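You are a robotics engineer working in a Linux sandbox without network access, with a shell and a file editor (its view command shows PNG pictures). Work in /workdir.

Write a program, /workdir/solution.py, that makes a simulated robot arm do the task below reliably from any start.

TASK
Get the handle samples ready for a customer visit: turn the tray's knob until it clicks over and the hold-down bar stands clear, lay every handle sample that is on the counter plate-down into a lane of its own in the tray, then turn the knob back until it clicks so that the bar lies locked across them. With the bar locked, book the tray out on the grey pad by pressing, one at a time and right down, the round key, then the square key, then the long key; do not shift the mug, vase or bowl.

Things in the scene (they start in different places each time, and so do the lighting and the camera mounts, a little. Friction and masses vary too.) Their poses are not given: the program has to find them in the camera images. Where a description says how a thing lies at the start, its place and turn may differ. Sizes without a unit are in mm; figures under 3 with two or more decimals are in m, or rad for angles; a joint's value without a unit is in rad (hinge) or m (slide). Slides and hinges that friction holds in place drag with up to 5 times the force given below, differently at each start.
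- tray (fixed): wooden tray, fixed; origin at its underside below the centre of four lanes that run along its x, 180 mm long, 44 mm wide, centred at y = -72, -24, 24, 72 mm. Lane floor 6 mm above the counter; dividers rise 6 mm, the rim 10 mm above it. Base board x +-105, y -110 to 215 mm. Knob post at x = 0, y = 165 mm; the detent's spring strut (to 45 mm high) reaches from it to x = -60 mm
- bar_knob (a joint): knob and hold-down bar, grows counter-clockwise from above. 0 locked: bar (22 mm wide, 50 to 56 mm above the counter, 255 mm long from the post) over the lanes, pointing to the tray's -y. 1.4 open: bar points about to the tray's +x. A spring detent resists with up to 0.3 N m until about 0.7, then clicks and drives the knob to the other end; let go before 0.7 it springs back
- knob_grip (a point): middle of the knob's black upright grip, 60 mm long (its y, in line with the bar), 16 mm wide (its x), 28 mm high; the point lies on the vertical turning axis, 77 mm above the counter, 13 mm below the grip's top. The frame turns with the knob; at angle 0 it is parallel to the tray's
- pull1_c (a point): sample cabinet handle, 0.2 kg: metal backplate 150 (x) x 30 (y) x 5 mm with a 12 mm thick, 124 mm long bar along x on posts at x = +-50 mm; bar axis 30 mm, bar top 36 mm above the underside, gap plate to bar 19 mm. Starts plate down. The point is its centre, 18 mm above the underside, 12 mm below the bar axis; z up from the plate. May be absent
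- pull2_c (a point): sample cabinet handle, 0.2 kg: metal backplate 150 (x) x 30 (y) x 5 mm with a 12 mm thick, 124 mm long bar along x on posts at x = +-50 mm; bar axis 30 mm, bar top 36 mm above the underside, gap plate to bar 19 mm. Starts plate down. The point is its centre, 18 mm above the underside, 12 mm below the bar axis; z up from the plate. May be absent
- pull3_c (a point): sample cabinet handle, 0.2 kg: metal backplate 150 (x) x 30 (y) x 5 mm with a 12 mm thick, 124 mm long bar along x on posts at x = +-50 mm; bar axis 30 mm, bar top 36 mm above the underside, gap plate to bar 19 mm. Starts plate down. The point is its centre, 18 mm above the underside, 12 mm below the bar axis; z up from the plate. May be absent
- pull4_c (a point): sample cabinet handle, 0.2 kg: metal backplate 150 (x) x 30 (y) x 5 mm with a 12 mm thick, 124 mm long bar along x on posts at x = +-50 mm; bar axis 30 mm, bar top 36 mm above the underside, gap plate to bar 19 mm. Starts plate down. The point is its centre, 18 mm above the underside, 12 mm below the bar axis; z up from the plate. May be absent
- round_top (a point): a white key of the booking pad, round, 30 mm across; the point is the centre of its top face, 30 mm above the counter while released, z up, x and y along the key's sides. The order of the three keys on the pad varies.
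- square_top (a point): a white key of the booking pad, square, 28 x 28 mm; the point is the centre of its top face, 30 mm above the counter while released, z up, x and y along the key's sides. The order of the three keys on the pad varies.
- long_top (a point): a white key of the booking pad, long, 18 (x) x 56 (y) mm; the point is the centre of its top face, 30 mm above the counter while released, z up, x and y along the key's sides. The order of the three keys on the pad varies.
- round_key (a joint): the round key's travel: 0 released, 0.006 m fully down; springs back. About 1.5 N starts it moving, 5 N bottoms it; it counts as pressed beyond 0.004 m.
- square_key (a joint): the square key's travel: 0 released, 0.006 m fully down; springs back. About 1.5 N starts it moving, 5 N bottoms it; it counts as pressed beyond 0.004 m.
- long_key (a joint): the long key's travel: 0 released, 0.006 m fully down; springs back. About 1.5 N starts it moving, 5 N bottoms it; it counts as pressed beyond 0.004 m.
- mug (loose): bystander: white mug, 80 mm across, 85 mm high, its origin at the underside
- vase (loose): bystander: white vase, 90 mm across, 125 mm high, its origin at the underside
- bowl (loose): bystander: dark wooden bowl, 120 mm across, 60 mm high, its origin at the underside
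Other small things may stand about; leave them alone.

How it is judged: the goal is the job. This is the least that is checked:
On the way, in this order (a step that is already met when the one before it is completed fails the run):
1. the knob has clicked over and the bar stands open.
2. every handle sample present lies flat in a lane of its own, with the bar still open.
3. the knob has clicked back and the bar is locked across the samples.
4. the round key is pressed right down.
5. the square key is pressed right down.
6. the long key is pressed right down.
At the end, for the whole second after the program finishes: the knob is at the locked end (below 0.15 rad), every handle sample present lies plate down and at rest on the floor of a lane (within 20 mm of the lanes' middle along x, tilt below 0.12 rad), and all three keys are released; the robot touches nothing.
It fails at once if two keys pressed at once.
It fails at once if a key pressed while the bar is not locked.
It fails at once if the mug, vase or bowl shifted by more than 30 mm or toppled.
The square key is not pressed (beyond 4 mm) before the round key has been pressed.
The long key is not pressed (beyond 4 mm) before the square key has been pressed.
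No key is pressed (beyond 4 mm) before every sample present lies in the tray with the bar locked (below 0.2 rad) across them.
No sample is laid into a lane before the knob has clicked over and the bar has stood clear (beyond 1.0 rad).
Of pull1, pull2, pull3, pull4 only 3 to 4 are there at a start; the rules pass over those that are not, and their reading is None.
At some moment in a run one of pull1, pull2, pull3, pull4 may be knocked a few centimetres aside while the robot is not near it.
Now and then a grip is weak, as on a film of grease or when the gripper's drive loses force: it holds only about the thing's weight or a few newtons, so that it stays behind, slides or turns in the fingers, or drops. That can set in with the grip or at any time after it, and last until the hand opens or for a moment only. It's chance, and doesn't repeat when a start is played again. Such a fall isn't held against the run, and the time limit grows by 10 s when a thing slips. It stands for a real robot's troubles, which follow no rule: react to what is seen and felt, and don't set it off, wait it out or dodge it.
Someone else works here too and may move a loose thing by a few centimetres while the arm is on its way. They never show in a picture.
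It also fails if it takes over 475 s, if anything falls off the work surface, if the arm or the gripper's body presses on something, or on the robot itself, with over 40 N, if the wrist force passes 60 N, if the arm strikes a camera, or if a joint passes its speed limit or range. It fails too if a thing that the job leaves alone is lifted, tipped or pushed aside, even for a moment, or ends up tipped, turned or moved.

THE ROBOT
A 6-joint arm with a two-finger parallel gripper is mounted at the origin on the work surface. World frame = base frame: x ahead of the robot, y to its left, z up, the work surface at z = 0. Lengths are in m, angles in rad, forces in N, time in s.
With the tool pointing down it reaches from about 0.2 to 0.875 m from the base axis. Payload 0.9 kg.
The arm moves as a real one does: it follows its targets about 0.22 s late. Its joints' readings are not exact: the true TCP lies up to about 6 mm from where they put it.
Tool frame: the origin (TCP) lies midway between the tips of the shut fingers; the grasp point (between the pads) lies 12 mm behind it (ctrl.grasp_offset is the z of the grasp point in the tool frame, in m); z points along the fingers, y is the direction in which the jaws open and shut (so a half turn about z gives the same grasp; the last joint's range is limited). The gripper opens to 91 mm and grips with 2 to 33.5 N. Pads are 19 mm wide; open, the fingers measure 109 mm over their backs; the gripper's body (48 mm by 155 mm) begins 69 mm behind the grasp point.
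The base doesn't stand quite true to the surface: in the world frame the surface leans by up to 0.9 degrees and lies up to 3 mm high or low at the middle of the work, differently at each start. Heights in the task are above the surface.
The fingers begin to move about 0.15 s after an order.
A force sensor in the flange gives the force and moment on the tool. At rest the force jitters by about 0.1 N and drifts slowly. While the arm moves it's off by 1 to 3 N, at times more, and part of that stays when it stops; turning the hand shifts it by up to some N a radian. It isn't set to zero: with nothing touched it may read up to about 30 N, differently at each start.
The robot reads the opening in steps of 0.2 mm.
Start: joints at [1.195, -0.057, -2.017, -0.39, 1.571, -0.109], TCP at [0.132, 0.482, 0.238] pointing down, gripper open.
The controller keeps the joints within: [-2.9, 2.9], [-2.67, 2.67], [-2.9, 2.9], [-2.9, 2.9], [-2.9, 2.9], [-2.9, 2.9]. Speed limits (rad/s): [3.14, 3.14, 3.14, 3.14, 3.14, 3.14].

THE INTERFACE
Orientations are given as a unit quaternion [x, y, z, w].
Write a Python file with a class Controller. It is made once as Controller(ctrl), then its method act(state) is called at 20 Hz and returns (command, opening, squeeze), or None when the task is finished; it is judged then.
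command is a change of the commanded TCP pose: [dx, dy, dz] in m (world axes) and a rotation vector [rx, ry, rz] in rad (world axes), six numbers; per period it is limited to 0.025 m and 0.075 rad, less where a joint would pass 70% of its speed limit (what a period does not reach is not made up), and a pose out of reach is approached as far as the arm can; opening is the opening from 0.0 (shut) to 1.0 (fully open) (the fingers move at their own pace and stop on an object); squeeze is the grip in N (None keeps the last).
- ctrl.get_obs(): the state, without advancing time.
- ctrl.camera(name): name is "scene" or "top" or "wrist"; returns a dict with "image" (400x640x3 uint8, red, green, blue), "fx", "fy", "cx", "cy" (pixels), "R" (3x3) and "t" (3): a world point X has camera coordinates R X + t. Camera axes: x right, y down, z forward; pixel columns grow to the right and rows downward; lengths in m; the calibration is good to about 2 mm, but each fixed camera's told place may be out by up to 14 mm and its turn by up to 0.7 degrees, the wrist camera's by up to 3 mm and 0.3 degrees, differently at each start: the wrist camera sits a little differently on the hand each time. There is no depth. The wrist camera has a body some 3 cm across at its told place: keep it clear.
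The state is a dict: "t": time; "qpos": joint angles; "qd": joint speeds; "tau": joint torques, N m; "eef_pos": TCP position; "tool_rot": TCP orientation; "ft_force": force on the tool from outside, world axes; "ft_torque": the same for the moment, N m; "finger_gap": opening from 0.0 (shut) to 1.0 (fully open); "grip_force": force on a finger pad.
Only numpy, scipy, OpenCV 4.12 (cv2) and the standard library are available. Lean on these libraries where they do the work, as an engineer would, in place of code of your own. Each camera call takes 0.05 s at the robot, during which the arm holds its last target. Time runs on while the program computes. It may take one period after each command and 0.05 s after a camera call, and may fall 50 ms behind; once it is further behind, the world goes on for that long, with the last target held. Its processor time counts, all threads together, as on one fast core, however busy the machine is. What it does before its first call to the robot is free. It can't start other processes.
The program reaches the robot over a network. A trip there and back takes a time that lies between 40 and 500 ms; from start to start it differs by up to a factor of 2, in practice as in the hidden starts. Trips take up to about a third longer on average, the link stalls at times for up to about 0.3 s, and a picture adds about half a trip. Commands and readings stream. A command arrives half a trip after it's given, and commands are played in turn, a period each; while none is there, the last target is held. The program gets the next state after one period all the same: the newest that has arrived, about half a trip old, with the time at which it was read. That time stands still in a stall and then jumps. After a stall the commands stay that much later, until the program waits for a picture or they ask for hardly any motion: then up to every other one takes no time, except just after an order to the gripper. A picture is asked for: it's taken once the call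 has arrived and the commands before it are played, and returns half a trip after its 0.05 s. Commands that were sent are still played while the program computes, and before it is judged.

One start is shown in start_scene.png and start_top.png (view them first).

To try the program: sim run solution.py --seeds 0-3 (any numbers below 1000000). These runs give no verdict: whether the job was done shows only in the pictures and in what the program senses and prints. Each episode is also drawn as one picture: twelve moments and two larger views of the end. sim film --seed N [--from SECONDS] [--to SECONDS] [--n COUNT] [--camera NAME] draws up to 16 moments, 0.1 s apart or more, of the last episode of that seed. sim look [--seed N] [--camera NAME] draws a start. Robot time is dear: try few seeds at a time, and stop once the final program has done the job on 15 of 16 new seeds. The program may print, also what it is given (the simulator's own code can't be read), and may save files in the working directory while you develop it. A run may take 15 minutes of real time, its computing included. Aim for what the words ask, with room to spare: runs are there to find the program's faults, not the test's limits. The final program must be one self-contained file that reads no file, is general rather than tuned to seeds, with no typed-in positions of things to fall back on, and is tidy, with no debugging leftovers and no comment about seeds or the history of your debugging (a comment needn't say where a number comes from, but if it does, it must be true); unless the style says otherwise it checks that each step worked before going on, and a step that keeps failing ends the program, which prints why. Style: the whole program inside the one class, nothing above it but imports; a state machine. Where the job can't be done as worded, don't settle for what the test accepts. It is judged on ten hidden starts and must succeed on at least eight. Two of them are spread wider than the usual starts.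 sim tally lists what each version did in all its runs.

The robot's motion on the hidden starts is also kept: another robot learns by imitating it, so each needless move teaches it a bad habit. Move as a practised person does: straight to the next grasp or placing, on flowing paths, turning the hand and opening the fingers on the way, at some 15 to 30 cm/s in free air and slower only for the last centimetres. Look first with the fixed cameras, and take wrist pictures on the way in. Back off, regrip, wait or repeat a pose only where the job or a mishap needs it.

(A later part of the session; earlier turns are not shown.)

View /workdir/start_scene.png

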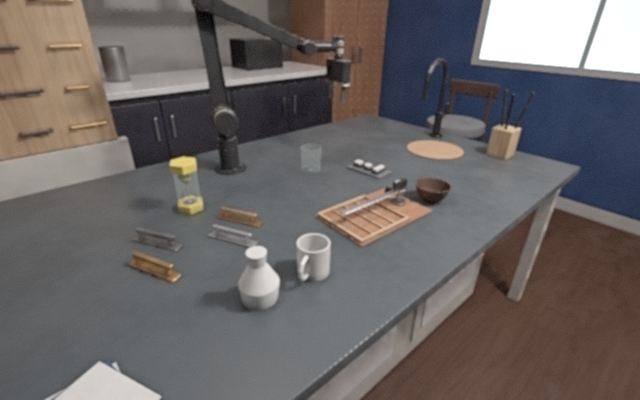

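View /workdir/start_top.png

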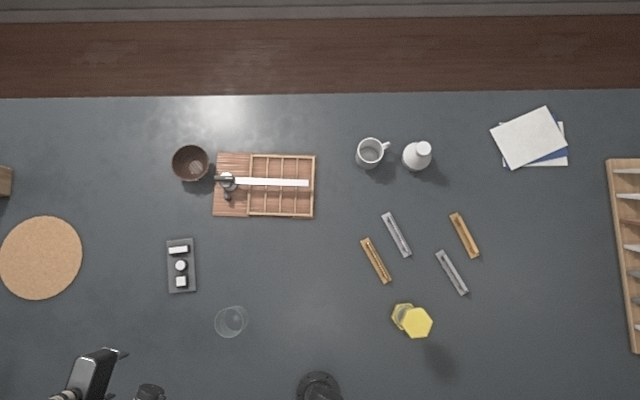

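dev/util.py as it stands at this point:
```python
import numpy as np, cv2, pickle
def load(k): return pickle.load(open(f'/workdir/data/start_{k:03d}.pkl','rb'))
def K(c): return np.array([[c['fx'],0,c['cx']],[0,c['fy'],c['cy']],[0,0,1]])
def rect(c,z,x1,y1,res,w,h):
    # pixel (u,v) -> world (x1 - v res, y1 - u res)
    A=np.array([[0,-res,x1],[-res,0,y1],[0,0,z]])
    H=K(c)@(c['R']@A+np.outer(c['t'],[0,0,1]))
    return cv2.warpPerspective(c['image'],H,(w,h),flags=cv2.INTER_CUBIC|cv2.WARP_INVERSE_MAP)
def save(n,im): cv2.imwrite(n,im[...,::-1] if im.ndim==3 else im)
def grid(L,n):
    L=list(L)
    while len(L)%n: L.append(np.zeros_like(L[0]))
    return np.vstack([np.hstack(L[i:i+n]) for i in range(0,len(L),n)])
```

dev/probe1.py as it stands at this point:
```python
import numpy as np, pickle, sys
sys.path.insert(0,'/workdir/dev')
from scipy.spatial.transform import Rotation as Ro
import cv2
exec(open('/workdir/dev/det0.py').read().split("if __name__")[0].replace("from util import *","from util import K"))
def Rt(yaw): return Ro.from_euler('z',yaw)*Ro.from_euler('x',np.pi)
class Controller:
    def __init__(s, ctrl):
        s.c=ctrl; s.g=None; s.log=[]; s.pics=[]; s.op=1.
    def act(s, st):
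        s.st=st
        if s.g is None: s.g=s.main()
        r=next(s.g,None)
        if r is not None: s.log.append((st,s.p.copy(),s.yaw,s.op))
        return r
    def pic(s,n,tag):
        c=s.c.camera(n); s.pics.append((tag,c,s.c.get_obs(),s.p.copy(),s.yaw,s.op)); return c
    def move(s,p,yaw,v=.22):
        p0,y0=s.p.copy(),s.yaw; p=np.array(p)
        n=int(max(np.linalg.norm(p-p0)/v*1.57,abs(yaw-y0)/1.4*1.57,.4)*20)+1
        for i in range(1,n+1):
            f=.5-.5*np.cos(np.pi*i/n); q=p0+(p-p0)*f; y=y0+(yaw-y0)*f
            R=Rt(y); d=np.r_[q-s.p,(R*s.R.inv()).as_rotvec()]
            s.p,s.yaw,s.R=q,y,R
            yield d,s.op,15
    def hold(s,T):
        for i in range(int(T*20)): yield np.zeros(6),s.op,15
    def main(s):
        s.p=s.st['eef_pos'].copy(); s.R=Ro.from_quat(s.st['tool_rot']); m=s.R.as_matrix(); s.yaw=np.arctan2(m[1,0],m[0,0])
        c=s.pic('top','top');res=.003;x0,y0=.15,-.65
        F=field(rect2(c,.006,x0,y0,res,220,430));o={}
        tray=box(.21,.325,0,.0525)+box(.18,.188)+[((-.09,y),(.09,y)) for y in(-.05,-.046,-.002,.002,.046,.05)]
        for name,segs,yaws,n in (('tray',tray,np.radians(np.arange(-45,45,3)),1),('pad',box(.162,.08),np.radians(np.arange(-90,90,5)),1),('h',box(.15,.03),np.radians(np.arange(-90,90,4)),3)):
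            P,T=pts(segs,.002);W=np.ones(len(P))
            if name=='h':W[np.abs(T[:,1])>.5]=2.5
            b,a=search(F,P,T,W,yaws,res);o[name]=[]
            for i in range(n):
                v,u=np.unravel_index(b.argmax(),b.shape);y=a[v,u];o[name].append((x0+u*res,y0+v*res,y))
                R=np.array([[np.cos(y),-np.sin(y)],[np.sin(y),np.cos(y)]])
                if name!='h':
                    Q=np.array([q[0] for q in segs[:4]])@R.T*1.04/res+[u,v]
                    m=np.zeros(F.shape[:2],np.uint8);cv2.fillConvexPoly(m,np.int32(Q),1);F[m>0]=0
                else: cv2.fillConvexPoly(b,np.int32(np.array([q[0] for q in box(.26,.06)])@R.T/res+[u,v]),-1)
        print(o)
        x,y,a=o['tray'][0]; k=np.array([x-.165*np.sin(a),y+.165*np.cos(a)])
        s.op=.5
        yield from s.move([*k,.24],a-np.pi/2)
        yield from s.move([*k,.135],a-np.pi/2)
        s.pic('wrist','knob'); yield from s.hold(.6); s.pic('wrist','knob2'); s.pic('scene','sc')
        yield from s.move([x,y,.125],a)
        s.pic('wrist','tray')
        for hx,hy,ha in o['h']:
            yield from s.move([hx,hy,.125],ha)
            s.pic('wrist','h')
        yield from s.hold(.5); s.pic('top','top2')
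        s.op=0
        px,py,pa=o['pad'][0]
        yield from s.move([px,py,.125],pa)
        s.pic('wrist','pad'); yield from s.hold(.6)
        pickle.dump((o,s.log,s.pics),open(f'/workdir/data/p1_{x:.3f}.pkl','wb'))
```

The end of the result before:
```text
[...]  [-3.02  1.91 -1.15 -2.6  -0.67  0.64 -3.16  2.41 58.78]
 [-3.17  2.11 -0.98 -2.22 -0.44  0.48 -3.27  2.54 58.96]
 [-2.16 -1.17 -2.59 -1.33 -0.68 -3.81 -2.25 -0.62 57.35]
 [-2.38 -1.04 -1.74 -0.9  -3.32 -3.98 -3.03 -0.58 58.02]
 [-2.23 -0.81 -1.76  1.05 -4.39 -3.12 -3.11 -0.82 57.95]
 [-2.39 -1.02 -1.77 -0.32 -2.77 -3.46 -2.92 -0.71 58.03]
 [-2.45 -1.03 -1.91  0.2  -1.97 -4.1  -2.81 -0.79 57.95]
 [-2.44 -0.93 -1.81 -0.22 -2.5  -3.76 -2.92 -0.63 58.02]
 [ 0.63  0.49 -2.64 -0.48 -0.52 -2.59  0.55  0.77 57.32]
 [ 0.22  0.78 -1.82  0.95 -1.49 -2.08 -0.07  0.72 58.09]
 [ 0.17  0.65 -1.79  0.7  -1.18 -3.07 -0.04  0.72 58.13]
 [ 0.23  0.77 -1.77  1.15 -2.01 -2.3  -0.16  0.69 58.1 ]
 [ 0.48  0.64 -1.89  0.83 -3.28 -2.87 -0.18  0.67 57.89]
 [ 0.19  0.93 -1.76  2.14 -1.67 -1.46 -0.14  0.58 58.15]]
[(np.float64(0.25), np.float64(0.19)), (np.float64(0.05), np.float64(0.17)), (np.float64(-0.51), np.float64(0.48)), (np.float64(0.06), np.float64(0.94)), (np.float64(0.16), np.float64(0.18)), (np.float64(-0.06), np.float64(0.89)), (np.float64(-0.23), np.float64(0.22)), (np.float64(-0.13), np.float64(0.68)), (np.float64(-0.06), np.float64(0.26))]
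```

```bash
cd /workdir; cat > solution.py <<'E'
from collections import Counter
from itertools import product
from types import SimpleNamespace

import cv2
import numpy as np
from scipy.optimize import least_squares
from scipy.spatial.transform import Rotation


class Controller:
    """Opens the tray, lays the samples in its lanes, locks it and books it out.

    A state machine: each state is a generator that yields robot commands and
    returns the name of the next state.

        survey > reach_knob > turn_knob
               > (reach_sample > pick_sample > carry_sample > release_sample) per sample
               > reach_knob > turn_knob > reach_pad > press_key per key > withdraw

    A pose is [x, y, z, yaw, pitch, roll]. The hand's frame lies at the TCP, with z
    toward the wrist and x toward the camera. Things are found by matching their
    edges in the pictures. What the top camera finds is kept in the tray's frame, so
    locating the tray with the wrist camera corrects all of it.
    """

    # The tray, the samples and the keys
    LANES = (0.072, 0.024, -0.024, -0.072)
    LANE_FLOOR = 0.006
    KNOB_Y, KNOB_Z = 0.165, 0.077
    LOCKED, OPEN = 0.0, 1.4
    BAR_Z = 0.030
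    KEYS = ("round", "square", "long")
    KEY_TOP, KEY_TRAVEL = 0.030, 0.006

    # The hand; its parts are boxes (centre, half size)
    STROKE = 0.091
    READY_GAP = 0.042
    SAMPLE_SQUEEZE, KNOB_SQUEEZE = 18.0, 33.0
    HAND = (((0, 0, 0.035), (0.010, 0.030, 0.035)),
            ((0, 0, 0.076), (0.020, 0.046, 0.007)),
            ((0, 0, 0.140), (0.024, 0.078, 0.059)),
            ((0.055, 0.012, 0.155), (0.032, 0.020, 0.025)))
    SAMPLE = (((0, 0, 0.018), (0.075, 0.015, 0.018)),)

    # Motion
    REACH = 0.86
    SPEED, SLOW_SPEED, ACCELERATION = 0.27, 0.06, 0.8
    POSE_SCALE = np.array([1, 1, 1, 0.2, 0.2, 0.2])  # metres of path per unit
    PERIOD = 0.05
    LOOK_HEIGHT, HIGH_LOOK_HEIGHT = 0.115, 0.135
    CARRY_HEIGHT = 0.058
    CLEARANCE = 0.016
    KEY_FORCE = 8.0
    MAX_TRIES = 4

    def __init__(self, ctrl):
        self.ctrl = ctrl
        self.state, self.routine = "survey", None
        self.tries = Counter()
        self.obs = None
        self.pose = None  # the hand's commanded pose
        self.gap, self.squeeze = self.STROKE, self.SAMPLE_SQUEEZE
        self.mount_error = np.zeros(6)
        self.tray = self.top_tray = None
        self.pad = self.obstacles = None  # in the tray's frame
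        self.loose = []  # samples still to be laid, in the tray's frame
        self.sample_count = 0
        self.filled = set()
        self.knob_goal = self.OPEN
        self.sample = self.grasp = self.lane = None
        self.keys = []
        self.build_models()

    def act(self, obs):
        self.obs = obs
        while self.state not in ("done", "failed"):
            if self.routine is None:
                self.routine = getattr(self, self.state)()
            try:
                return next(self.routine)
            except StopIteration as end:
                self.state, self.routine = end.value, None
        return None

    def retry(self, state, why):
        """Go back to a state after a mishap, unless it keeps happening."""
        self.tries[why] += 1
        if self.tries[why] >= self.MAX_TRIES:
            print(f"Giving up: {why}, {self.MAX_TRIES} times.")
            return "failed"
        print(f"{self.obs['t']:.1f} s: {why}; trying again.")
        return state

    # ------------------------------------------------------------------ states

    def survey(self):
        yield np.zeros(6), 1.0, self.squeeze
        self.calibrate_mount()
        view = self.look("top")
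        self.pose = self.read_pose()
        self.tray = self.top_tray = self.find_tray(view)
        if self.tray is None:
            return self.retry("survey", "the tray is not in sight")
        pad = self.find_pad(view)
        if pad is None:
            return self.retry("survey", "the key pad is not in sight")
        self.pad = self.relative(self.tray, pad)
        found = self.find_counter_samples(view)
        if not found:
            return self.retry("survey", "no sample is in sight")
        self.loose = [pose for pose, _ in found]
        self.sample_count = max(3, sum(score > 0.6 for _, score in found))
        self.obstacles = self.find_obstacles(view)
        return "reach_knob"

    def reach_knob(self):
        """Look at the knob on the way in and, before locking, at all the lanes."""
        locking = self.knob_goal == self.LOCKED
        hover = self.knob_pose(self.OPEN - self.knob_goal, self.HIGH_LOOK_HEIGHT)
        if locking:
            hover[:3] = self.to_world(self.tray, [0, 0.1, self.HIGH_LOOK_HEIGHT])
        yield from self.travel(hover)
        view = self.look("wrist")
        if not self.locate_tray(view, rough=self.tray is self.top_tray):
            return self.retry("reach_knob", "the wrist camera does not find the tray")
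        if self.knob_end(view) == self.knob_goal:
            return "reach_pad" if locking else "reach_sample"
        if locking and not self.all_laid(view):
            return self.retry("reach_sample", "not every sample lies in a lane")
        return "turn_knob"

    def turn_knob(self):
        start = self.OPEN - self.knob_goal
        height = self.KNOB_Z + self.ctrl.grasp_offset + 0.003
        grip = self.knob_pose(start, height)
        yield from self.move([self.knob_pose(start, height + 0.06), grip], gentle=True, gap=self.READY_GAP)
        yield from self.close_fingers(self.KNOB_SQUEEZE)
        end = self.knob_pose(self.knob_goal + 0.03 * (start - self.knob_goal), height)
        held = yield from self.move([end], watch=lambda: self.finger_gap() > 0.022)
        self.gap = self.READY_GAP if held else self.STROKE
        yield from self.hold(0.1 if held else 0.8)
        if held:
            view = self.look("wrist")
            if self.knob_end(view) == self.knob_goal:
                self.locate_tray(view)
                return "reach_pad" if self.knob_goal == self.LOCKED else "reach_sample"
        return self.retry("reach_knob", "the knob did not click over")

    def reach_sample(self):
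        """Go to the loose sample nearest the lanes and look at it on the way in."""
        if not self.loose or len(self.filled) == len(self.LANES):
            self.knob_goal = self.LOCKED
            return "reach_knob"
        self.loose.sort(key=lambda pose: -np.hypot(*pose[:2]))
        expected = self.compose(self.tray, self.loose.pop())
        yield from self.travel(self.raised(self.grasp_side(expected), self.LOOK_HEIGHT))
        self.sample = self.find_sample_near(self.look("wrist"), expected)
        if self.sample is None:
            print(f"{self.obs['t']:.1f} s: no loose sample where one was expected.")
            return "reach_sample"
        return "pick_sample"

    def pick_sample(self):
        self.sample = self.grasp_side(self.sample)
        self.grasp, path = self.plan_grasp(self.sample)
        yield from self.move(path, gentle=True)
        yield from self.close_fingers(self.SAMPLE_SQUEEZE)
        return "carry_sample"

    def carry_sample(self):
        self.lane = self.choose_lane()
        goal = self.compose(self.lane_pose(self.lane), self.grasp)
        goal[2] += 0.001
        path = self.plan_route(goal, self.CARRY_HEIGHT + self.grasp[2], carrying=True)
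        held = yield from self.move(path, gentle=True, watch=lambda: self.finger_gap() < 0.006)
        if held:
            return "release_sample"
        self.loose.append(self.beneath_hand())
        self.gap = self.READY_GAP
        return self.retry("reach_sample", f"sample {len(self.filled) + 1} slipped from the fingers")

    def release_sample(self):
        yield from self.hold(0.1)
        self.gap = self.READY_GAP
        yield from self.hold(self.PERIOD)
        view = self.look("wrist")
        self.locate_tray(view)
        if self.lies_in_lane(view, self.lane):
            self.filled.add(self.lane)
            return "reach_sample"
        self.loose.append(self.beneath_hand())
        return self.retry("reach_sample", f"sample {len(self.filled) + 1} is not flat in its lane")

    def reach_pad(self):
        """Face straight ahead, so that the hand's narrow side is toward things near the base."""
        pad = self.compose(self.tray, self.pad)
        hover = np.array([pad[0] - 0.04, pad[1], pad[2] + self.HIGH_LOOK_HEIGHT, 0, 0, 0])
        yield from self.travel(hover)
        self.keys = self.find_keys(self.look("wrist"), pad)
        if not self.keys:
            return self.retry("reach_pad", "the keys are not in sight")
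        return "press_key"

    def press_key(self):
        name, top = self.keys[0]
        above = np.r_[top + [0, 0, 0.025], self.pose[3:]]
        down = self.raised(above, -0.025 - self.KEY_TRAVEL - 0.002)
        rise = [self.raised(self.pose, above[2] - self.pose[2])] if self.pose[2] < above[2] else []
        if not rise:
            self.free_force = self.obs["ft_force"][2]
        yield from self.move(rise + [above, down], gentle=True, gap=0.0)
        yield from self.hold(1.5)
        self.keys.pop(0)
        return "press_key" if self.keys else "withdraw"

    def withdraw(self):
        yield from self.move([self.raised(self.pose, 0.06)])
        print("The samples are locked in the tray and the tray is booked out.")
        return "done"

    # ------------------------------------------------------------------ planning

    def knob_pose(self, angle, height):
        """The hand's pose on the knob's axis, with the camera over the bar."""
        return self.compose(self.tray, [0, self.KNOB_Y, height, angle - np.pi / 2, 0, 0])

    def lane_pose(self, lane):
        return self.compose(self.tray, [0, lane, self.LANE_FLOOR, 0, 0, 0])

    def choose_lane(self):
        """Fill from the far side, so that no sample is carried over another."""
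        free = [lane for lane in self.LANES if lane not in self.filled]
        free = free[-(len(self.loose) + 1):]
        if self.grasp[4] and free[0] == self.LANES[0] and len(free) > 1:
            return free[1]  # a leaning hand hangs too low beside the knob
        return free[0]

    def beneath_hand(self):
        """Where a sample that has just left the fingers should lie, in the tray's frame."""
        return self.relative(self.tray, self.read_pose()) * [1, 1, 0, 1, 0, 0]

    def grasp_side(self, sample):
        """The sample's pose, turned by a half turn if that suits the wrist better."""
        bearing = np.arctan2(sample[1], sample[0])
        yaws = [sample[3] + turn * np.pi for turn in range(-2, 3)]
        yaw = min((yaw for yaw in yaws if abs(yaw - bearing) < 2.4),
                  key=lambda yaw: abs(yaw - self.tray[3]) + abs(yaw - self.pose[3]) / 2)
        return self.compose(sample, [0, 0, 0, yaw - sample[3], 0, 0])

    def plan_grasp(self, sample):
        """The hand's pose on the sample and the way there. Beside something tall, the
        hand leans along the bar until its body is clear."""
        options = []
        for lean in (0, 0.3, -0.3, 0.5, -0.5, 0.65, -0.65):
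            grasp = self.compose([0.025 * lean, 0, self.BAR_Z, 0, lean, 0],
                                 [0, 0, self.ctrl.grasp_offset - 0.002, 0, 0, 0])
            goal = self.compose(sample, grasp)
            path = [self.raised(goal, 0.065), goal]
            options.append((0.02 * abs(lean) + self.crowding(self.curve(path)), grasp, path))
        return min(options, key=lambda option: option[0])[1:]

    def plan_route(self, goal, height, carrying=False):
        """Waypoints up, across and down to a goal, bowing round or over what is in the way."""
        start = self.pose
        side = np.array([start[1] - goal[1], goal[0] - start[0], 0, 0, 0, 0])
        side /= np.linalg.norm(side) + 1e-9
        options = []
        for lift, bow in product((0, 0.05, 0.09), (0, 0.04, -0.04, 0.08, -0.08, 0.13, -0.13)):
            level = self.tray[2] + height + lift
            first, last = (self.raised(end, max(level - end[2], 0)) for end in (start, goal))
            middle = [(first + last) / 2 + bow * side] if bow else []
            if first[2] > last[2] + 0.05:  # coming from high up: stay there until nearly arrived
                middle = [np.r_[last[:2] + 0.3 * (first - last)[:2], first[2], last[3:] + 0.3 * (first - last)[3:]]]
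            path = [first, *middle, last, goal]
            crowding = self.crowding(self.curve(path), carrying)
            if not options and crowding == 0:
                return path
            options.append((0.3 * lift + 0.1 * abs(bow) + crowding, path))
        return min(options, key=lambda option: option[0])[1]

    def crowding(self, poses, carrying=False):
        """A cost for how far a path comes within the clearance of the obstacles."""
        poses = poses[::max(len(poses) // 30, 1)]
        points = self.to_world(self.tray, self.obstacles)
        near = np.linalg.norm(points[:, None, :2] - poses[:, :2], axis=2).min(axis=1) < 0.2
        if not near.any():
            return 0.0
        local = (points[near] - poses[:, None, :3]) @ self.rotation(poses).as_matrix()
        parts = [(local, self.HAND)]
        if carrying:
            parts.append((self.to_world(self.grasp, local), self.SAMPLE))
        distances = []
        for frame_points, boxes in parts:
            for centre, half in boxes:
                excess = np.abs(frame_points - centre) - half
                signed = np.linalg.norm(np.maximum(excess, 0), axis=2) + np.minimum(excess.max(axis=2), 0)
                distances.append(signed.min(axis=1))
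        intrusion = np.maximum(self.CLEARANCE - np.min(distances, axis=0), 0)
        return 3 * intrusion.max() + 10 * intrusion.mean()

    # ------------------------------------------------------------------ motion

    def command(self, pose):
        turn = self.rotation(pose) * self.rotation(self.pose).inv()
        change = np.r_[pose[:3] - self.pose[:3], turn.as_rotvec()]
        self.pose = pose
        return change, self.gap / self.STROKE, self.squeeze

    def hold(self, seconds):
        for _ in range(round(seconds / self.PERIOD)):
            yield self.command(self.pose)

    def close_fingers(self, squeeze):
        self.gap, self.squeeze = 0.0, squeeze
        yield from self.hold(0.35)

    def travel(self, goal):
        """Take the empty hand to a pose from which to look."""
        path = self.plan_route(goal, max(goal[2] - self.tray[2], self.LOOK_HEIGHT))
        self.gap = self.READY_GAP
        yield from self.move(path)

    def move(self, waypoints, gentle=False, gap=None, watch=None):
        """Follow a smooth path; returns False if it was broken off because watch() held.
        A gentle move is slow over its last centimetres."""
        if gap is not None:
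            self.gap = gap
        armed = False
        for pose in self.timed(self.curve(waypoints), gentle):
            yield self.command(pose)
            if watch:
                if armed and watch():
                    return False
                armed = armed or self.finger_gap() < 0.021
        return True

    def curve(self, waypoints):
        """Evenly spaced poses from the commanded pose through the waypoints, corners rounded."""
        points = [self.pose * self.POSE_SCALE]
        for waypoint in waypoints:
            if np.linalg.norm(waypoint * self.POSE_SCALE - points[-1]) > 0.003:
                points.append(waypoint * self.POSE_SCALE)
        points[max(len(points) - 1, 1):] = [waypoints[-1] * self.POSE_SCALE]
        line = [points[0]]
        u = np.linspace(0, 1, 24)[:, None]
        for i in range(1, len(points) - 1):
            ends = []
            for j in (i - 1, i + 1):
                leg = points[j] - points[i]
                share = 0.65 if j in (0, len(points) - 1) else 0.5
                ends.append(points[i] + leg * min(share, 0.08 / (np.linalg.norm(leg) + 1e-9)))
            line.extend((1 - u) ** 2 * ends[0] + 2 * u * (1 - u) * points[i] + u ** 2 * ends[1])
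        line = np.array(line + [points[-1]])
        along = np.r_[0, np.cumsum(np.linalg.norm(np.diff(line, axis=0), axis=1))]
        even = np.linspace(0, along[-1], int(along[-1] / 0.003) + 5)
        return self.interpolate(even, along, line) / self.POSE_SCALE

    def timed(self, poses, gentle):
        """Resample a curve to one pose per period, within the speed and acceleration limits."""
        scaled = poses * self.POSE_SCALE
        step = np.linalg.norm(scaled[1] - scaled[0]) + 1e-6
        along = step * np.arange(len(poses))
        bend = np.linalg.norm(np.diff(scaled, 2, axis=0), axis=1) / step ** 2
        limit = np.minimum(np.r_[0, 1.5 * self.ACCELERATION / (bend + 1e-6), 0], self.SPEED ** 2)
        if gentle:
            limit = np.where(along > along[-1] - 0.015, np.minimum(limit, self.SLOW_SPEED ** 2), limit)
        speed = np.sqrt((limit + 2 * self.ACCELERATION * np.abs(along[:, None] - along)).min(axis=1))
        times = np.r_[0, np.cumsum(2 * step / (speed[1:] + speed[:-1]))]
        ticks = np.linspace(0, times[-1], int(times[-1] / self.PERIOD) + 2)[1:]
        return self.interpolate(ticks, times, poses)

    def finger_gap(self):
        return self.obs["finger_gap"] * self.STROKE

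    def read_pose(self):
        turn = Rotation.from_quat(self.obs["tool_rot"]) * Rotation.from_euler("x", np.pi)
        return np.r_[self.obs["eef_pos"], turn.as_euler("ZYX")]

    # ------------------------------------------------------------------ finding things

    def find_tray(self, view):
        (pose, score), = self.scan(view, self.board_edges, np.zeros(3), None, 0.006, np.radians(np.arange(-60, 61, 4)))
        if score < 0.3:
            return None
        pose = self.fit(view, self.board_edges, pose, [0.02, 0.02, 0.01, 0.1, 0, 0], (4, 2))
        return self.fit(view, self.tray_edges, pose, [0.02, 0.02, 0.01, 0.1, 0, 0], (1.5,))

    def locate_tray(self, view, rough=False):
        """Refine the tray's pose from a wrist picture; returns whether the tray was seen."""
        if rough:
            yaws = self.tray[3] + np.radians([-2, 0, 2])
            (pose, _), = self.scan(view, self.board_edges, self.tray, 0.045, 0.003, yaws)
            spread = [0.02, 0.02, 0.02, 0.05, 0.01, 0.01]
            pose = self.fit(view, self.outline_edges, pose, spread, (12, 6, 3))
        else:
            pose, spread = self.tray, [0.002, 0.002, 0.002, 0.005, 0, 0]
            pose = self.fit(view, self.tray_edges, pose, spread, (5,))
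        pose = self.fit(view, self.tray_edges, pose, spread, (3, 2))
        if self.support(view, self.tray_edges, pose) < 0.45:
            return False
        self.tray = pose
        return True

    def knob_end(self, view):
        """The end at which the knob stands, or None if it is seen at neither."""
        scores = {}
        for end in (self.LOCKED, self.OPEN):
            poses = [self.compose(self.tray, [0, self.KNOB_Y, 0, end + off, 0, 0])
                     for off in np.arange(-0.09, 0.1, 0.015)]
            scores[end] = max(self.support(view, self.bar_edges, pose) for pose in poses)
        end = max(scores, key=scores.get)
        return end if scores[end] > 0.45 else None

    def find_pad(self, view):
        yaws = np.radians(np.arange(-90, 90, 5))
        for pose, score in self.scan(view, self.pad_edges, self.tray, None, 0.004, yaws, count=6):
            if score > 0.5 and not self.on_tray(self.relative(self.tray, pose)):
                return self.fit(view, self.pad_edges, pose, [0.01, 0.01, 0, 0.1, 0, 0], (2, 1.5))
        return None

    def find_keys(self, view, pad):
        """(name, centre of its top) for each key in the order of pressing, or [] if one is not seen."""
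        keys = []
        for name in self.KEYS:
            edges = self.key_edges[name]
            (pose, _), = self.scan(view, edges, pad, 0.085, 0.0015, pad[3] + np.radians([-4, 0, 4]))
            pose = self.fit(view, edges, pose, [0.005, 0.005, 0, 0.05, 0, 0], (3, 2))
            top = pose[:3] + [0, 0, self.KEY_TOP]
            if self.support(view, edges, pose) < 0.6 or any(np.linalg.norm(top - other) < 0.03 for _, other in keys):
                return []
            keys.append((name, top))
        return keys

    def find_counter_samples(self, view):
        """(pose in the tray's frame, score) of the samples that the top camera sees on the counter."""
        found = []
        yaws = np.radians(np.arange(-90, 90, 4))
        for pose, score in self.scan(view, self.sample_edges, self.top_tray, None, 0.003, yaws, count=60):
            local = self.relative(self.top_tray, pose)
            on_pad = np.all(np.abs(self.relative(self.pad, local)[:2]) < [0.1, 0.06])
            if (score > 0.47 and not on_pad and not self.on_tray(local)
                    and not any(self.overlaps(other, local) for other, _ in found)):
                found.append((local, score))
        return found[:len(self.LANES)]

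    def find_wrist_samples(self, view, centre, radius, yaws):
        """The poses of the samples that a wrist picture shows around a place."""
        found = []
        for pose, score in self.scan(view, self.sample_edges, centre, radius, 0.003, yaws, count=8):
            if score > 0.3 and not any(self.overlaps(other, pose) for other in found):
                pose[4:] = self.compose(self.tray, [0, 0, 0, pose[3] - self.tray[3], 0, 0])[4:]
                pose = self.fit(view, self.sample_edges, pose, [0.01, 0.01, 0.004, 0.1, 0, 0], (7, 4, 2))
                if self.support(view, self.sample_edges, pose) > 0.6:
                    found.append(pose)
        return found

    def find_sample_near(self, view, expected):
        """The loose sample nearest to where one is expected; any seen flat in a lane are booked as laid."""
        for radius, turn in ((0.015, 8), (0.11, 88)):
            yaws = expected[3] + np.radians(np.arange(-turn, turn + 1, 4))
            found = self.book_laid(self.find_wrist_samples(view, expected, radius, yaws))
            if found:
                return min(found, key=lambda pose: np.linalg.norm((pose - expected)[:2]))
        return None

    def book_laid(self, samples):
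        """Mark the lanes of the samples that lie well in them; returns the other samples."""
        others = []
        for pose in samples:
            lanes = [lane for lane in self.LANES if self.within_lane(pose, lane)]
            self.filled.update(lanes)
            if not lanes:
                others.append(pose)
        return others

    def all_laid(self, view):
        """Check every lane; if samples are missing, list the loose ones anew."""
        self.filled = {lane for lane in self.LANES if self.lies_in_lane(view, lane)}
        if len(self.filled) >= self.sample_count:
            return True
        yaws = np.radians(np.arange(-90, 90, 4))
        strays = self.book_laid(self.find_wrist_samples(view, self.tray, 0.13, yaws))
        strays = [self.relative(self.tray, pose) for pose in strays]
        self.loose = [pose for pose in strays if self.on_tray(pose)]
        self.loose += [pose for pose, _ in self.find_counter_samples(self.look("top"))]
        return len(self.filled) >= self.sample_count

    def lies_in_lane(self, view, lane):
        centre = self.lane_pose(lane)
        starts = [self.compose(centre, [x, y, 0, 0, 0, 0])
                  for x, y in product(np.arange(-0.012, 0.0121, 0.003), np.arange(-0.006, 0.0061, 0.002))]
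        pose = max(starts, key=lambda start: self.support(view, self.sample_edges, start, reach=3))
        pose = self.fit(view, self.sample_edges, pose, [0.005, 0.005, 0.001, 0.03, 0, 0], (4, 2))
        return self.support(view, self.sample_edges, pose) > 0.6 and self.within_lane(pose, lane)

    def within_lane(self, sample, lane):
        x, y, z, yaw = self.relative(self.lane_pose(lane), sample)[:4]
        return abs(x) < 0.014 and abs(y) + 0.075 * abs(np.sin(yaw)) < 0.007 and abs(z) < 0.006

    def overlaps(self, sample, other):
        """Whether a match is only a sample's shadow or its own edges again."""
        return np.all(np.abs(self.relative(sample, other)[:2]) < [0.085, 0.037])

    @staticmethod
    def on_tray(local):
        return abs(local[0]) < 0.11 and -0.115 < local[1] < 0.22

    def find_obstacles(self, view):
        """Points, in the tray's frame, on the vase, the mug and any brightly coloured thing."""
        plane = self.top_tray
        points = [np.empty((0, 3))]
        seen = []
        for marks, profile in ((((0.045, 0.04), (0.021, 0.125)), ((0.045, 0.02), (0.045, 0.045), (0.036, 0.075), (0.028, 0.1), (0.022, 0.125))),
                               (((0.04, 0.085), (0.034, 0.085)), ((0.07, 0.02), (0.07, 0.045), (0.07, 0.07), (0.04, 0.085)))):
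            maps = [self.score_map(view, self.ring(*mark), plane, None, 0.003, [0], contrast=10) for mark in marks]
            grid, score = maps[0][0], (maps[0][1] + maps[1][1]) / 2
            for other in seen:
                score[np.linalg.norm(grid - other, axis=2) < 0.075] = 0
            seen.append(grid[np.unravel_index(score.argmax(), score.shape)])
            points += [self.ring(*level)[::2, 0] + [*seen[-1], plane[2]] for level in profile]
        grid, patch, _ = self.rectify(view, plane, None, 0.003, plane[2], 0.15)
        vivid = cv2.inRange(cv2.cvtColor(patch, cv2.COLOR_RGB2HSV), (23, 90, 90), (170, 255, 255))
        vivid = cv2.morphologyEx(vivid, cv2.MORPH_CLOSE, np.ones((5, 5)))
        vivid = cv2.morphologyEx(vivid, cv2.MORPH_OPEN, np.ones((13, 13)), anchor=(6, 6)) if False else vivid
        for contour in cv2.findContours(vivid, cv2.RETR_EXTERNAL, cv2.CHAIN_APPROX_NONE)[0]:
            if min(cv2.minAreaRect(contour)[1]) > 16:
                outline = grid[contour[::3, 0, 1], contour[::3, 0, 0]]
                points += [np.c_[outline, np.full(len(outline), z)] for z in np.arange(0.02, 0.2, 0.04)]
        return self.rotation(plane).inv().apply(np.vstack(points) - plane[:3])

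    def calibrate_mount(self):
        """Find how the wrist camera really sits on the hand, from where it sees the fingers."""
        view = self.look("wrist", mask_hand=False)
        hand = self.read_pose()
        view.R, view.t = view.R @ self.rotation(hand).as_matrix(), view.R @ hand[:3] + view.t
        shifts = np.array(list(product(np.arange(-0.004, 0.0041, 0.0005), repeat=3)))
        offsets = np.arange(-30, 31)
        pixels, normals, strength = self.edge_profiles(view, self.finger_edges, offsets)
        moved = self.project(view, self.finger_edges[:, 0] + shifts[:, None]) - pixels
        index = np.clip(np.rint((moved * normals).sum(axis=2)).astype(int) + 30, 0, 60)
        best = shifts[self.saturate(strength)[np.arange(len(pixels)), index].mean(axis=1).argmax()]
        error = self.fit(view, self.finger_edges, np.r_[best, 0, 0, 0], [0.002] * 3 + [0.003] * 3, (3, 2, 2))
        if self.support(view, self.finger_edges, error) > 0.5:
            self.mount_error = error
        self.mount = (view.R, view.t)

    # ------------------------------------------------------------------ edge matching

    def look(self, camera, mask_hand=True):
        """Take a picture; a wrist picture gets the mount's correction and the hand masked out."""
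        gap = self.finger_gap()
        shot = self.ctrl.camera(camera)
        self.obs = self.ctrl.get_obs()
        return self.make_view(shot, camera == "wrist" and mask_hand, gap)

    def make_view(self, shot, on_hand, gap):
        smooth = cv2.GaussianBlur(shot["image"].astype(np.float32), (0, 0), 0.7)
        view = SimpleNamespace(
            image=shot["image"], R=shot["R"], t=shot["t"],
            K=np.array([[shot["fx"], 0, shot["cx"]], [0, shot["fy"], shot["cy"]], [0, 0, 1]]),
            dx=cv2.Sobel(smooth, -1, 1, 0, scale=1 / 8), dy=cv2.Sobel(smooth, -1, 0, 1, scale=1 / 8),
            clear=np.ones(smooth.shape[:2], np.uint8))
        if on_hand:
            R, t = self.mount
            mount = SimpleNamespace(K=view.K, R=R @ self.rotation(self.mount_error).as_matrix(),
                                    t=R @ self.mount_error[:3] + t)
            correction = mount.R @ R.T
            view.R, view.t = correction @ view.R, correction @ (view.t - t) + mount.t
            boxes = [((-0.02, 0.021), (-0.09, 0.09), (0.087, 0.12))]
            for side in (-1, 1):
                boxes += [((-0.011, 0.011), side * (gap / 2 + np.array([-0.002, 0.009])), (-0.001, 0.07)),
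                          ((-0.017, 0.017), side * (gap / 2 + np.array([-0.004, 0.03])), (0.07, 0.09))]
            for box in boxes:
                corners = self.project(mount, np.array(list(product(*box))))
                cv2.fillConvexPoly(view.clear, cv2.convexHull(corners.astype(np.int32)), 0)
        return view

    @staticmethod
    def project(view, points):
        image = (points @ view.R.T + view.t) @ view.K.T
        return image[..., :2] / image[..., 2:]

    def rectify(self, view, centre, radius, step, z, margin):
        """The picture as seen on a level plane, around a centre or, without a radius, over
        the arm's reach: the plane's points, their colours and which of them are in sight."""
        if radius is None:
            low, high = np.array([0.2, -0.75]), np.array([0.9, 0.65])
        else:
            low, high = centre[:2] - radius, centre[:2] + radius
        rim = round(margin / step)
        x, y = (low[i] + step * np.arange(-rim, round((high[i] - low[i]) / step) + 1 + rim) for i in (0, 1))
        plane = np.array([[step, 0, x[0]], [0, step, y[0]], [0, 0, z]])
        warp = view.K @ (view.R @ plane + np.outer(view.t, [0, 0, 1]))
        blur = 0.4 * step * view.K[0, 0] / abs((view.R.T @ view.t)[2] + z)
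        image = cv2.GaussianBlur(view.image, (0, 0), blur) if blur > 0.5 else view.image
        patch, clear = (cv2.warpPerspective(source, warp, (len(x), len(y)), flags=cv2.INTER_LINEAR | cv2.WARP_INVERSE_MAP)
                        for source in (image, view.clear))
        return np.dstack(np.meshgrid(x, y)), patch, cv2.erode(clear, np.ones((3, 3)))

    def score_map(self, view, edges, centre, radius, step, yaws, contrast=4):
        """For each place on a plane: the place, how well a level model's edges match there, and at which yaw."""
        size = int(np.linalg.norm(edges[:, 0, :2], axis=1).max() / step) + 2
        grid, patch, clear = self.rectify(view, centre, radius, step, centre[2] + edges[:, 0, 2].mean(), size * step)
        dx, dy = (cv2.Sobel(patch, cv2.CV_32F, *order, scale=1 / 8) for order in ((1, 0), (0, 1)))
        xx, yy, xy = (cv2.transform(term, np.full((1, 3), 1 / 3)) for term in (dx * dx, dy * dy, dx * dy))
        field = np.dstack([yy - xx, -2 * xy]) * (clear / (xx + yy + contrast ** 2))[..., None]
        scores = []
        for yaw in yaws:
            turned = (edges[..., 0] + 1j * edges[..., 1]) * np.exp(1j * yaw)
            direction = np.exp(2j * np.angle(turned[:, 1] - turned[:, 0])) / len(edges)
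            cells = tuple(np.rint(part / step).astype(int) + size for part in (turned[:, 0].imag, turned[:, 0].real))
            template = np.zeros((2 * size + 1, 2 * size + 1, 2), np.float32)
            np.add.at(template, cells, np.c_[direction.real, direction.imag])
            scores.append(cv2.matchTemplate(field, template, cv2.TM_CCORR))
        return grid[size:-size, size:-size], np.max(scores, axis=0), np.asarray(yaws)[np.argmax(scores, axis=0)]

    def scan(self, view, edges, centre, radius, step, yaws, count=1):
        """The best matches of a level model within the arm's reach, as (pose, score), best first."""
        grid, score, yaw = self.score_map(view, edges, centre, radius, step, yaws)
        score[np.linalg.norm(grid, axis=2) > self.REACH] = -1
        peaks = score == cv2.dilate(score, np.ones((7, 7)))
        grid, score, yaw = grid[peaks], score[peaks], yaw[peaks]
        return [(np.array([*grid[i], centre[2], yaw[i], 0, 0]), score[i]) for i in np.argsort(-score)[:count]]

    def edge_profiles(self, view, edges, offsets):
        """Each edge point's pixel and normal, and the picture's gradient at offsets along that normal."""
        ends = self.project(view, edges)
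        pixels, tangents = ends[:, 0], ends[:, 1] - ends[:, 0]
        normals = tangents[:, ::-1] * [-1, 1] / np.linalg.norm(tangents, axis=1, keepdims=True)
        probes = (pixels[:, None] + normals[:, None] * offsets[:, None]).astype(np.float32)
        dx, dy = (cv2.remap(image, probes, None, cv2.INTER_LINEAR) for image in (view.dx, view.dy))
        gradient = dx * normals[:, None, :1] + dy * normals[:, None, 1:]
        return pixels, normals, np.sqrt((gradient ** 2).mean(axis=2))

    def match_edges(self, view, edges, reach):
        """For each edge point: the picture's edge within reach (pixels), its normal, a weight, and whether it is in sight."""
        offsets = np.arange(-reach - 0.5, reach + 0.6, 0.5)
        pixels, normals, strength = self.edge_profiles(view, edges, offsets)
        before, middle, after = strength[:, :-2], strength[:, 1:-1], strength[:, 2:]
        peaks = middle * (middle >= before) * (middle > after)
        best = np.arange(len(pixels)), (peaks * np.exp(-0.5 * (offsets[1:-1] / reach) ** 2)).argmax(axis=1)
        curvature = np.maximum(2 * middle[best] - before[best] - after[best], 1e-6)
        offset = offsets[1:-1][best[1]] + np.clip(0.25 * (after[best] - before[best]) / curvature, -0.25, 0.25)
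        seen = cv2.remap(view.clear, pixels[None].astype(np.float32), None, cv2.INTER_NEAREST)[0] > 0
        return pixels + normals * offset[:, None], normals, self.saturate(peaks[best]) * seen, seen

    def fit(self, view, edges, pose, spread, reaches):
        """Refine a model's pose on the picture's edges; spread is how far each coordinate may be off."""
        free = np.array(spread) > 0
        basis = np.diag(spread)[free]
        change = np.zeros(free.sum())
        for reach in reaches:
            targets, normals, weights, _ = self.match_edges(view, self.to_world(pose + change @ basis, edges), reach)

            def residuals(trial):
                pixels = self.project(view, self.to_world(pose + trial @ basis, edges[:, 0]))
                return np.r_[((pixels - targets) * normals).sum(axis=1) * weights, trial]

            change = least_squares(residuals, change, loss="soft_l1", f_scale=0.5, max_nfev=8).x
        return pose + change @ basis

    def support(self, view, edges, pose, reach=1.5):
        """The share of a model's visible edges that the picture shows."""
        _, _, weights, seen = self.match_edges(view, self.to_world(pose, edges), reach)
        return weights.sum() / max(seen.sum(), len(edges) / 4)

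    @staticmethod
    def saturate(strength):
        return strength ** 2 / (strength ** 2 + 9)

    # ------------------------------------------------------------------ edge models

    def build_models(self):
        """An edge model is an array of points, each paired with a point just along its edge."""
        self.outline_edges = self.rectangle(0.21, 0.325, self.LANE_FLOOR, 0.006) + [0, 0.0525, 0]
        lane_rim = self.rectangle(0.18, 0.188, 0.016, 0.008)
        outer_rim = self.rectangle(0.196, 0.204, 0.016, 0.008)
        dividers = [self.line((-0.086, y + side, 0.012), (0.086, y + side, 0.012), 0.008)
                    for y, side in product((-0.048, 0, 0.048), (-0.002, 0.002))]
        self.tray_edges = np.vstack([self.outline_edges, lane_rim, outer_rim, *dividers])
        self.board_edges = np.vstack([self.outline_edges, self.line((-0.09, 0.098, 0.006), (0.09, 0.098, 0.006), 0.006)])
        self.bar_edges = np.vstack([self.line((x, -0.04, 0.056), (x, -0.16, 0.056), 0.004) for x in (-0.011, 0.011)])
        ends = [self.line((x, -0.013, 0.005), (x, 0.013, 0.005), 0.0012) for x in (-0.075, 0.075)]
        sides = [self.line((-0.073, y, 0.005), (0.073, y, 0.005), 0.003) for y in (-0.015, 0.015)]
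        self.sample_edges = np.vstack(ends + sides)
        self.pad_edges = self.rectangle(0.162, 0.08, 0.008, 0.003)
        self.key_edges = {"round": self.ring(0.015, self.KEY_TOP),
                          "square": self.rectangle(0.028, 0.028, self.KEY_TOP, 0.002),
                          "long": self.rectangle(0.018, 0.056, self.KEY_TOP, 0.002)}
        # The open hand's outline (mm): a finger's back, its carriage, its pad and its tip; the body
        finger = (((9.2, 50.8, 5), (8.8, 53.85, 52), 3.3), ((15.75, 52.5, 70.6), (15.75, 67.5, 70.6), 2),
                  ((-9.05, 45.5, 6), (-9.05, 45.5, 36), 4), ((7.15, 46.5, 0), (7.15, 50.5, 0), 1.3))
        lines = [(np.multiply(a, [1, side, 1]), np.multiply(b, [1, side, 1]), step)
                 for (a, b, step), side in product(finger, (-1, 1))]
        lines.append(((19.73, -30, 87), (19.73, 30, 87), 4))
        self.finger_edges = np.vstack([self.line(*line) for line in lines]) / 1000

    @staticmethod
    def line(start, end, step):
        span = np.subtract(end, start)
        count = max(round(np.linalg.norm(span) / step), 1)
        return start + span * ((np.arange(count)[:, None] + [0.5, 0.6]) / count)[..., None]

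    def rectangle(self, length, width, z, step):
        corners = np.array([[1, 1, 1], [-1, 1, 1], [-1, -1, 1], [1, -1, 1]]) * [length / 2, width / 2, z]
        return np.vstack([self.line(corners[i - 1], corners[i], step) for i in range(4)])

    @staticmethod
    def ring(radius, z):
        angles = np.linspace(0, 2 * np.pi, 48, endpoint=False)[:, None] + [0, 0.01]
        return np.dstack([radius * np.cos(angles), radius * np.sin(angles), np.full_like(angles, z)])

    # ------------------------------------------------------------------ geometry

    @staticmethod
    def rotation(pose):
        return Rotation.from_euler("ZYX", np.asarray(pose)[..., 3:])

    def to_world(self, pose, points):
        return points @ self.rotation(pose).as_matrix().T + pose[:3]

    def compose(self, frame, local):
        """A pose given in a frame, in that frame's parent; its yaw stays near the sum of both yaws."""
        angles = (self.rotation(frame) * self.rotation(local)).as_euler("ZYX")
        angles[0] = np.unwrap([frame[3] + local[3], angles[0]])[1]
        return np.r_[self.to_world(frame, local[:3]), angles]

    def relative(self, frame, pose):
        inverse = self.rotation(frame).inv()
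        return np.r_[inverse.apply(pose[:3] - frame[:3]), (inverse * self.rotation(pose)).as_euler("ZYX")]

    @staticmethod
    def raised(pose, height):
        return pose + [0, 0, height, 0, 0, 0]

    @staticmethod
    def interpolate(at, keys, rows):
        return np.column_stack([np.interp(at, keys, column) for column in rows.T])
E
cat > dev/off.py <<'E'
import sys,time,glob; sys.path.insert(0,'/workdir'); sys.path.insert(0,'/workdir/dev')
from util import *
from solution import Controller
cv2.setNumThreads(1)
np.set_printoptions(precision=4,suppress=True,linewidth=190)
class Fake:
    grasp_offset=-.0115
    def __init__(s,d): s.d=d
    def camera(s,n): return s.d.get(n) or W0['wrist']
    def get_obs(s): return s.d['st']
W0=load(0)
def start(k):
    d=load(k)
    if 'wrist' not in d: d['st']=W0['st']
    c=Controller(Fake(d));c.obs=d['st'];g=c.survey();next(g)
    try: next(g)
    except StopIteration as e: r=e.value
    return c,d,r
def draw(im,c,view,edges,pose,col=(255,0,0),s=1):
    for p in c.project(view,c.to_world(pose,edges[:,0] if edges.ndim==3 else edges)):
        u,v=np.rint((p+.5)*s-.5).astype(int)
        if 0<=u<im.shape[1] and 0<=v<im.shape[0]: im[v,u]=col
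E
cat > dev/t_top.py <<'E'
from off import *
from multiprocessing import Pool
def one(k):
    t=time.process_time();c,d,r=start(k);t=time.process_time()-t
    v=c.look('top');im=v.image.copy()
    if r!='reach_knob': return f'{k} {r}',im[90:370,100:540]
    draw(im,c,v,c.tray_edges,c.tray,(0,0,255));draw(im,c,v,c.pad_edges,c.compose(c.tray,c.pad))
    for h in c.loose: draw(im,c,v,c.sample_edges,c.compose(c.tray,h))
    draw(im,c,v,c.obstacles,c.tray,(0,255,0));cv2.putText(im,str(k),(105,110),0,.6,(0,255,255))
    return f'{k} {t:.2f}s z={c.tray[2]*1e3:.0f} {[round(float(s),2) for _,s in c.find_counter_samples(v)]} {c.mount_error*1e3 if k<40 else ""}',im[90:370,100:540]
with Pool(4) as p: R=p.map(one,range(140))
for s,_ in R: print(s)
for b in range(5): save(f'../m{b+1}.png',grid([r[1] for r in R[28*b:28*b+28]],4))
E
cd dev; OMP_NUM_THREADS=1 OPENBLAS_NUM_THREADS=1 python3 t_top.py
```

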